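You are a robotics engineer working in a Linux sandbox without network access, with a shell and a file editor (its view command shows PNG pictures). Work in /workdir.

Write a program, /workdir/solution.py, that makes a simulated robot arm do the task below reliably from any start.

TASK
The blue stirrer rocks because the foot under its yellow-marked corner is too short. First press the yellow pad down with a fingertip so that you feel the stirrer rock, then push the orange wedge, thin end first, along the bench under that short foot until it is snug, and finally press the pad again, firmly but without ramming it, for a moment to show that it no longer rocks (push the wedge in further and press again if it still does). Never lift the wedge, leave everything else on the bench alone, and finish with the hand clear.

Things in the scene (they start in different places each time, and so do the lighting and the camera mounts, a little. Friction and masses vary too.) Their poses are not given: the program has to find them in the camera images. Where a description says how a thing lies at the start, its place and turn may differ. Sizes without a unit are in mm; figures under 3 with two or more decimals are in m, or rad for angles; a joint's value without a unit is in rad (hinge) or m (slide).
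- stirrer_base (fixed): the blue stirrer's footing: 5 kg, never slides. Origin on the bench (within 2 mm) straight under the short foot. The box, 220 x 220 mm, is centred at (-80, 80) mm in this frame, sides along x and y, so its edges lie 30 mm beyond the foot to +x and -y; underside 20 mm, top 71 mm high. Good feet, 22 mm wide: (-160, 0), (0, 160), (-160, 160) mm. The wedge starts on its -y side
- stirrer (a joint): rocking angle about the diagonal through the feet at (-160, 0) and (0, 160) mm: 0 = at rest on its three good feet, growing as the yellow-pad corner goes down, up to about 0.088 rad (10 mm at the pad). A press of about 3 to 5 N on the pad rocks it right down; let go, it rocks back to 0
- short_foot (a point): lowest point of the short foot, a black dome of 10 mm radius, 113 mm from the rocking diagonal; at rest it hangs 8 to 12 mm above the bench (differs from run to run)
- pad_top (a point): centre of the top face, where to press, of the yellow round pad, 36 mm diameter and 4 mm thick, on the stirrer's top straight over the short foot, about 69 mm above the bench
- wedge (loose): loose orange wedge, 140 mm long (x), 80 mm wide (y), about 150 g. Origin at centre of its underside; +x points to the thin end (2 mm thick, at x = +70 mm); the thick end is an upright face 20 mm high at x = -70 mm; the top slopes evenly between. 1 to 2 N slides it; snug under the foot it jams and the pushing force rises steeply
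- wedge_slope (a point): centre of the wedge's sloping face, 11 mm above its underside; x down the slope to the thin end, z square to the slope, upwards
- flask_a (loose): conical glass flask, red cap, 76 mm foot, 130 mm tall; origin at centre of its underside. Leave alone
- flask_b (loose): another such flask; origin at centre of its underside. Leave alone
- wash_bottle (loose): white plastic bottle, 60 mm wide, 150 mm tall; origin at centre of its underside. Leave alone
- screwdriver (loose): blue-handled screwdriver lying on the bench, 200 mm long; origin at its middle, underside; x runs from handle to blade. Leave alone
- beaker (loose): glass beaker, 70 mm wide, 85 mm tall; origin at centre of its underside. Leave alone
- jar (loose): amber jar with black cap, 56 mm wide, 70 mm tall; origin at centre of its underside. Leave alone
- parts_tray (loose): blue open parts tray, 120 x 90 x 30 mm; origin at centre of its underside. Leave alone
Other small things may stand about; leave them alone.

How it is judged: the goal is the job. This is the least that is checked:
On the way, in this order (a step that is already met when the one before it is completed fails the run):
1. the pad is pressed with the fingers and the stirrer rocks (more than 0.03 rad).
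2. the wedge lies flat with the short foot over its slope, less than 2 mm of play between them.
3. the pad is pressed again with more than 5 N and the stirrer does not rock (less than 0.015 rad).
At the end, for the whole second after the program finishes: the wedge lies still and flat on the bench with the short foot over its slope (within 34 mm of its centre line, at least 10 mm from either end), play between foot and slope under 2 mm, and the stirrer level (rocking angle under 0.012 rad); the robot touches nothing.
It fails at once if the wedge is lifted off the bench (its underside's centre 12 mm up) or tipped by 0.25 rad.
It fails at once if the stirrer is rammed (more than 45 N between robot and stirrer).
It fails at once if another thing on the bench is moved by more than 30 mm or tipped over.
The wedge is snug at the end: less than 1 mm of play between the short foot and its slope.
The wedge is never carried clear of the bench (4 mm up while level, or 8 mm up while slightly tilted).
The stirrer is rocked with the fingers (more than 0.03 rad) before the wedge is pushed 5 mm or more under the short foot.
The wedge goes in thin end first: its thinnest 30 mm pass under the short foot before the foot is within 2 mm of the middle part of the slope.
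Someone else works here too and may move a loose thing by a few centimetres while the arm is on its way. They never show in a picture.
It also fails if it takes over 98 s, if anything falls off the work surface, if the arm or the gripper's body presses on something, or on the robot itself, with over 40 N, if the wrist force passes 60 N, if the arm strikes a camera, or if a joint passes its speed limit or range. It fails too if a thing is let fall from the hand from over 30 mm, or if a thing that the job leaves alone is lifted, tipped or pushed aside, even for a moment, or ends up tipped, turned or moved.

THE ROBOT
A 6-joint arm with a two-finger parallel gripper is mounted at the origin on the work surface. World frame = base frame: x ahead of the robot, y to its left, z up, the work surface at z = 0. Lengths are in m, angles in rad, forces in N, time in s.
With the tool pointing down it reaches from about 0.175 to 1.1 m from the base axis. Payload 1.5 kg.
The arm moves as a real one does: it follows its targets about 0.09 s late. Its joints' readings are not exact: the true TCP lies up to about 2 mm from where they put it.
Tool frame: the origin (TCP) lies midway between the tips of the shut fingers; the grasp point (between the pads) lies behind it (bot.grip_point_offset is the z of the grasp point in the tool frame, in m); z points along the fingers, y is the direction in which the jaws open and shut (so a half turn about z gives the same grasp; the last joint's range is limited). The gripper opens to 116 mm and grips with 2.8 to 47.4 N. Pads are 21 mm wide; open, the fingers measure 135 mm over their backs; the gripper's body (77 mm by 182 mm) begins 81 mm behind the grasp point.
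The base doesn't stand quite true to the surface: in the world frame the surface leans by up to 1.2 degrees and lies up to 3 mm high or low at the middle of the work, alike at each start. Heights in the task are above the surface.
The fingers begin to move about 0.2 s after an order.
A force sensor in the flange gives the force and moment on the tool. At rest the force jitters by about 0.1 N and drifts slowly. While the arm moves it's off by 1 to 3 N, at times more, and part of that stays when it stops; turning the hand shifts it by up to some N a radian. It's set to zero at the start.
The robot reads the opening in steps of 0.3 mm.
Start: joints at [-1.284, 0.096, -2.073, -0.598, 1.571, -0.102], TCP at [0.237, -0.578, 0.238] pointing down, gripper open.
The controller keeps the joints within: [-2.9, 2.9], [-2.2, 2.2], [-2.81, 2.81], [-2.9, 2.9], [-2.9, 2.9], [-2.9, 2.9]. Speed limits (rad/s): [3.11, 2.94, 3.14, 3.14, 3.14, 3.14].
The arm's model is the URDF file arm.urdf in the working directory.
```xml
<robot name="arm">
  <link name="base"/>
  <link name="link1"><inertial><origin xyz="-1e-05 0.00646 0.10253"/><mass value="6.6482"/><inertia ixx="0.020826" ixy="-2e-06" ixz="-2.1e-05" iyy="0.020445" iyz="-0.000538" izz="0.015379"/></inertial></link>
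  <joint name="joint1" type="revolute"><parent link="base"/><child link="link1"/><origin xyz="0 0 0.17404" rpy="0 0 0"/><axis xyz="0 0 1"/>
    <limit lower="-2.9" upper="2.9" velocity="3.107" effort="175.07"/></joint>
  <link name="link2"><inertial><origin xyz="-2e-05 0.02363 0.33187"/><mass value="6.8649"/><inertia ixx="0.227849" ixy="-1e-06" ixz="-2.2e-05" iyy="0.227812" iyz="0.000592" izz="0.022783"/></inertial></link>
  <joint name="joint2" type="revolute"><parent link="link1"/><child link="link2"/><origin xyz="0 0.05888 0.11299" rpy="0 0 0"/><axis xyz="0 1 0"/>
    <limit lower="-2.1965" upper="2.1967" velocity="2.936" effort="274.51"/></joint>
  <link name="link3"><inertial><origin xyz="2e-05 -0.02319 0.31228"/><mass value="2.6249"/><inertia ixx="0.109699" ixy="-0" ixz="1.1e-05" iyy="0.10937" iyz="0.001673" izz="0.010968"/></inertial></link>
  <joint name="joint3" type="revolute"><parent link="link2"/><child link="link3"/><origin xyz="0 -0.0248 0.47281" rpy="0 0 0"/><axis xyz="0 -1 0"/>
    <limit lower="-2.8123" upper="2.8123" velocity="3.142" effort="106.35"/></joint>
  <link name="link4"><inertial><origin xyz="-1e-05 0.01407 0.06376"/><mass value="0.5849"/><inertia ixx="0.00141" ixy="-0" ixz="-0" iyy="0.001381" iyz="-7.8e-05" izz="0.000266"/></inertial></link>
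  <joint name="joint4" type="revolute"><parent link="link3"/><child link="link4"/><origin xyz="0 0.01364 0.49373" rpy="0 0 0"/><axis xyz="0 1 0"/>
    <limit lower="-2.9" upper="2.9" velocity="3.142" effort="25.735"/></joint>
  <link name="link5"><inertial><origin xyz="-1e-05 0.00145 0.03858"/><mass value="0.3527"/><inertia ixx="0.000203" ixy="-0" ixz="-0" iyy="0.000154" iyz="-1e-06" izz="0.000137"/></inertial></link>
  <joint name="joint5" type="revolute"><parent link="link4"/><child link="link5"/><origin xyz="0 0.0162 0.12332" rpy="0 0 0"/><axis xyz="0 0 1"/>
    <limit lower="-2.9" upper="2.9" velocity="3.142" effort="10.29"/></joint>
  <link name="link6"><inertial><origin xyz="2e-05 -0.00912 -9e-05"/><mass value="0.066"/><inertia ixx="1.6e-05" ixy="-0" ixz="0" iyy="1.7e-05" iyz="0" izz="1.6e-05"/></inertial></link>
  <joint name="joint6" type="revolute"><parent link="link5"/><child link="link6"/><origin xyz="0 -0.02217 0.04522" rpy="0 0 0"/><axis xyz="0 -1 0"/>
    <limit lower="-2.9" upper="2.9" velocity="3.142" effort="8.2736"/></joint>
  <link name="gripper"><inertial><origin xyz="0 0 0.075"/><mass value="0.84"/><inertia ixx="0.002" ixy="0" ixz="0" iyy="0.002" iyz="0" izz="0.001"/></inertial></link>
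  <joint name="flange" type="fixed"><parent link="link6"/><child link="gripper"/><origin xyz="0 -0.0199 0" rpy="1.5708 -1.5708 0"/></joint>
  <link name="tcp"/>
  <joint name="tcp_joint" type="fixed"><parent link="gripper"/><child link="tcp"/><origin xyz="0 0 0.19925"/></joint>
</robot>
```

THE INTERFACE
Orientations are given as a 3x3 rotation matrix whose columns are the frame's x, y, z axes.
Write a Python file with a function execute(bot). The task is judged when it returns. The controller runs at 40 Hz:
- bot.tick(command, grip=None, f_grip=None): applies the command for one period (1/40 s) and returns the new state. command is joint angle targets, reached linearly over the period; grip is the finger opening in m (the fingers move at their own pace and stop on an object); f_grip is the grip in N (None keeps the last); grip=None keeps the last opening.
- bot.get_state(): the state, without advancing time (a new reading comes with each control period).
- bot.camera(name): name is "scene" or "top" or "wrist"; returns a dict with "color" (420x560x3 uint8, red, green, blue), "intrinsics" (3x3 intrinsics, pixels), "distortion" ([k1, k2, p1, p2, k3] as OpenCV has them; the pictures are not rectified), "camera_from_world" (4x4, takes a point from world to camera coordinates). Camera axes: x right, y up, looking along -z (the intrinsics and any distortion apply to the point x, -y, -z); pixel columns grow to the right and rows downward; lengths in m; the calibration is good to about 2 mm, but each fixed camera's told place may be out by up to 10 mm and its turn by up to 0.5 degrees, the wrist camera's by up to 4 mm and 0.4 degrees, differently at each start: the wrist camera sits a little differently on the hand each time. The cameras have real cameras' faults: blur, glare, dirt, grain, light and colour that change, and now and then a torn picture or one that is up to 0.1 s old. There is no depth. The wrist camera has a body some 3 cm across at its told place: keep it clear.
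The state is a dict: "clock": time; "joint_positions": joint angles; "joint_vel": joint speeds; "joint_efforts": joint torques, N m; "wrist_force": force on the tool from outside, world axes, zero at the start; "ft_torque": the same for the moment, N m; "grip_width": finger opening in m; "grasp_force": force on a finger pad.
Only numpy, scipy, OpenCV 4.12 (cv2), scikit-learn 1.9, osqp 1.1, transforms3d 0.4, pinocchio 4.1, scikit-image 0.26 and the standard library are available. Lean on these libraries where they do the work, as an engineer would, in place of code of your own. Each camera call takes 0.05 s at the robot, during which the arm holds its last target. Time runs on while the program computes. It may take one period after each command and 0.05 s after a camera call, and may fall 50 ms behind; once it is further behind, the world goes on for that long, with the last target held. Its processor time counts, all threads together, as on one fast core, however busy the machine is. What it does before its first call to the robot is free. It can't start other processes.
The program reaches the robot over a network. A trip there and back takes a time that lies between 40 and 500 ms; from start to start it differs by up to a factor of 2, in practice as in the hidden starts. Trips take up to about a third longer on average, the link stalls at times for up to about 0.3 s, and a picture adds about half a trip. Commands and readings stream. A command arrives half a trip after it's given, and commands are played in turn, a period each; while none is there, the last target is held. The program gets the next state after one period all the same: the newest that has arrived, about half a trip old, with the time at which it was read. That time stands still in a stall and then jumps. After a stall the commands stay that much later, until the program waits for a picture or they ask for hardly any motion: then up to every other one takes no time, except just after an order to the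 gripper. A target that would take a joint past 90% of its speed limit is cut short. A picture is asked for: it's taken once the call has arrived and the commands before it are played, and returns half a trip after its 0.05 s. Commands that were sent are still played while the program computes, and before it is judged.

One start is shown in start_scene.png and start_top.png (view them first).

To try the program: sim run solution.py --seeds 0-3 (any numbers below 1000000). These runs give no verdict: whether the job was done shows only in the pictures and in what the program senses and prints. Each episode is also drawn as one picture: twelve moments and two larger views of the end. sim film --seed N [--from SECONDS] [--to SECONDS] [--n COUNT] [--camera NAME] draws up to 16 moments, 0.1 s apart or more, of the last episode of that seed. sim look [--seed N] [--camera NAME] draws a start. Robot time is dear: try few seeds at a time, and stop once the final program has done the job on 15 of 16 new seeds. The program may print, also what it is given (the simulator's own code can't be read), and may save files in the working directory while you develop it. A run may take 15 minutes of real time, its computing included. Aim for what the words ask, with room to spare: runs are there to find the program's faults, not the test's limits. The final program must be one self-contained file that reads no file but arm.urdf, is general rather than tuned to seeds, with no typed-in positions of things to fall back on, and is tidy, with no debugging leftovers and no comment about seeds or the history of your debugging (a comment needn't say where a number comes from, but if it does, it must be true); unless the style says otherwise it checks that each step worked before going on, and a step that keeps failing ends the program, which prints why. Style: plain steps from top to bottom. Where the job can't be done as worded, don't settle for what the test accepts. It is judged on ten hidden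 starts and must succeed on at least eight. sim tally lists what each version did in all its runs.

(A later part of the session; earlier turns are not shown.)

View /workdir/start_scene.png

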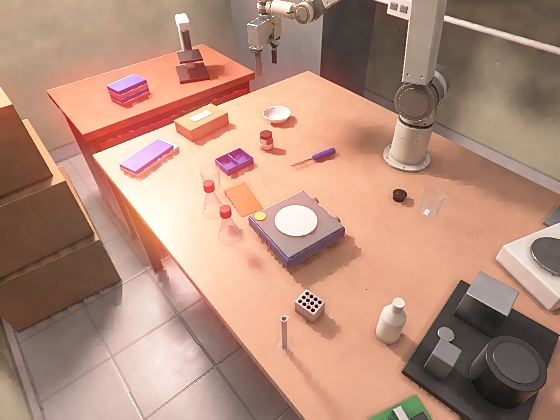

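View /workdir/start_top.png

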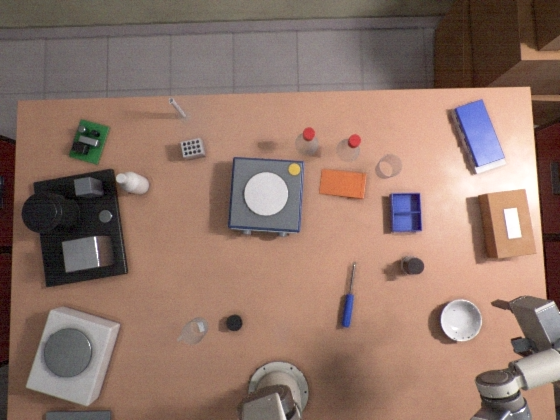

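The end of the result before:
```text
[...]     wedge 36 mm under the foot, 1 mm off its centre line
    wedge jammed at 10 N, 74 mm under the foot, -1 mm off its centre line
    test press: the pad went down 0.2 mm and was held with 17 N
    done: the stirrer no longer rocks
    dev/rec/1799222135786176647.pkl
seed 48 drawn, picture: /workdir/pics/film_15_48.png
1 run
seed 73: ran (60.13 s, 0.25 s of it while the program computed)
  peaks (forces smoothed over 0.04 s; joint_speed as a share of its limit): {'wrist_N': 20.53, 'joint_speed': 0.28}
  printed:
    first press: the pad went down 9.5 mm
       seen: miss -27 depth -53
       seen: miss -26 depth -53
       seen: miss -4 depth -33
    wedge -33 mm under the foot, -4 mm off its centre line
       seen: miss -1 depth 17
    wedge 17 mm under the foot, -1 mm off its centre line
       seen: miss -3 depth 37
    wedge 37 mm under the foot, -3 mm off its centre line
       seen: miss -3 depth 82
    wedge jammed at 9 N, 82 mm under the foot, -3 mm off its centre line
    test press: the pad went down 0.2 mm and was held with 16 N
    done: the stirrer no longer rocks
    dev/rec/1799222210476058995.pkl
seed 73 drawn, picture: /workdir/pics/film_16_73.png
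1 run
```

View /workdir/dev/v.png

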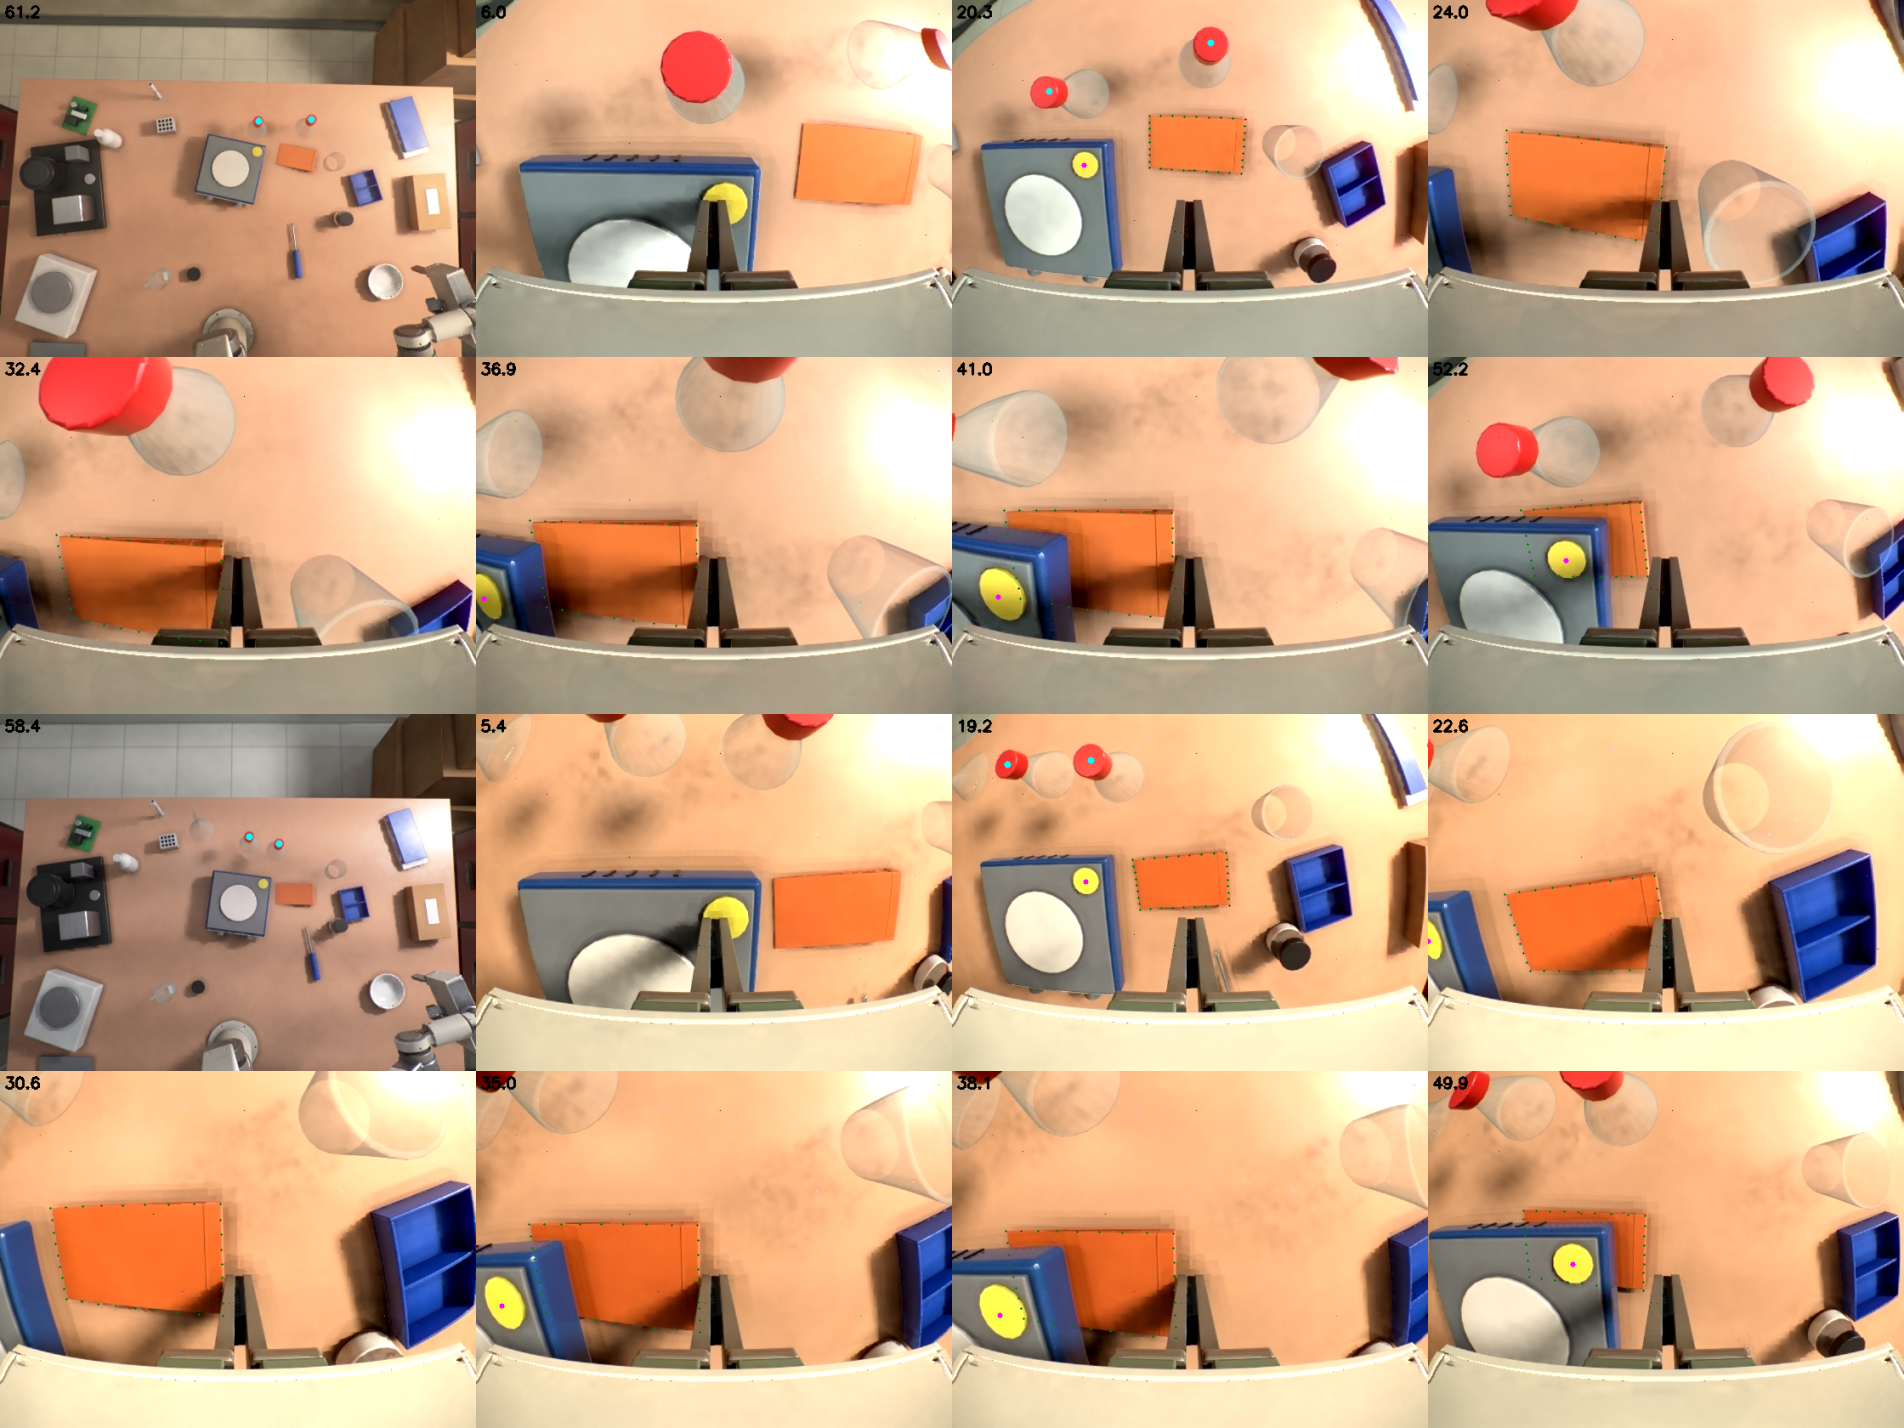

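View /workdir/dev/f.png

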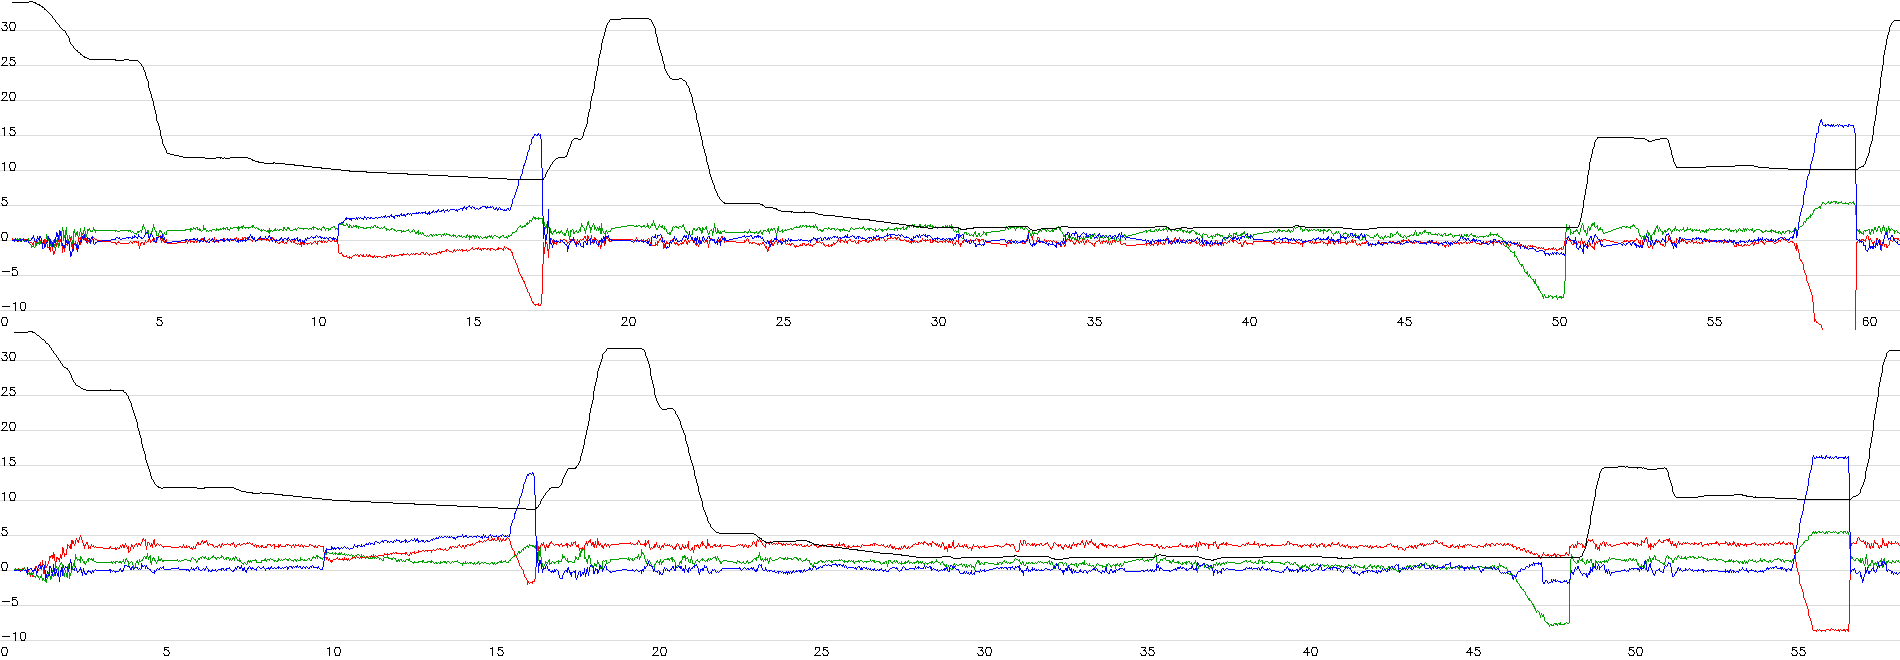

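```bash
cd /workdir; sed -i 's/_n\[/_once[/g; s/_n=\[/_once=[/' dev/h1.py dev/h2.py
cat solution.py dev/h1.py dev/rec.py dev/extra.py > dev/run.py; sim run dev/run.py --seeds 48
cat solution.py dev/h2.py dev/rec.py dev/extra.py > dev/run.py; sim run dev/run.py --seeds 73; python3 dev/show.py -2 -1
```

View /workdir/dev/v.png

```text
seed 48: ran (92.06 s)
  peaks (forces smoothed over 0.04 s; joint_speed as a share of its limit): {'wrist_N': 22.15, 'joint_speed': 0.28}
  printed:
    first press: the pad went down 9.6 mm
    wedge -58 mm under the foot, 4 mm off its centre line
    wedge -8 mm under the foot, -1 mm off its centre line
    wedge 36 mm under the foot, 1 mm off its centre line
    wedge jammed at 9 N, 54 mm under the foot, -1 mm off its centre line
    test press: the pad went down 2.1 mm and was held with 16 N
    wedge jammed at 13 N, 76 mm under the foot, -1 mm off its centre line
    test press: the pad went down 0.2 mm and was held with 17 N
    done: the stirrer no longer rocks
    dev/rec/1799222316553734409.pkl
seed 48 drawn, picture: /workdir/pics/film_17_48.png
1 run
seed 73: ran (72.66 s, 0.08 s of it while the program computed)
  peaks (forces smoothed over 0.04 s; joint_speed as a share of its limit): {'wrist_N': 19.73, 'joint_speed': 0.42}
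  printed:
    first press: the pad went down 9.5 mm
       seen: miss -40 depth -58
       seen: miss -42 depth -56
       seen: miss -41 depth -56
       seen: miss -20 depth -36
    wedge -36 mm under the foot, -20 mm off its centre line
       seen: miss -0 depth -15
    wedge -15 mm under the foot, -0 mm off its centre line
       seen: miss -2 depth 35
    wedge 35 mm under the foot, -2 mm off its centre line
       seen: miss -1 depth 81
    wedge jammed at 9 N, 81 mm under the foot, -1 mm off its centre line
    test press: the pad went down 0.2 mm and was held with 16 N
    done: the stirrer no longer rocks
    dev/rec/1799222401697319037.pkl
seed 73 drawn, picture: /workdir/pics/film_18_73.png
1 run
```

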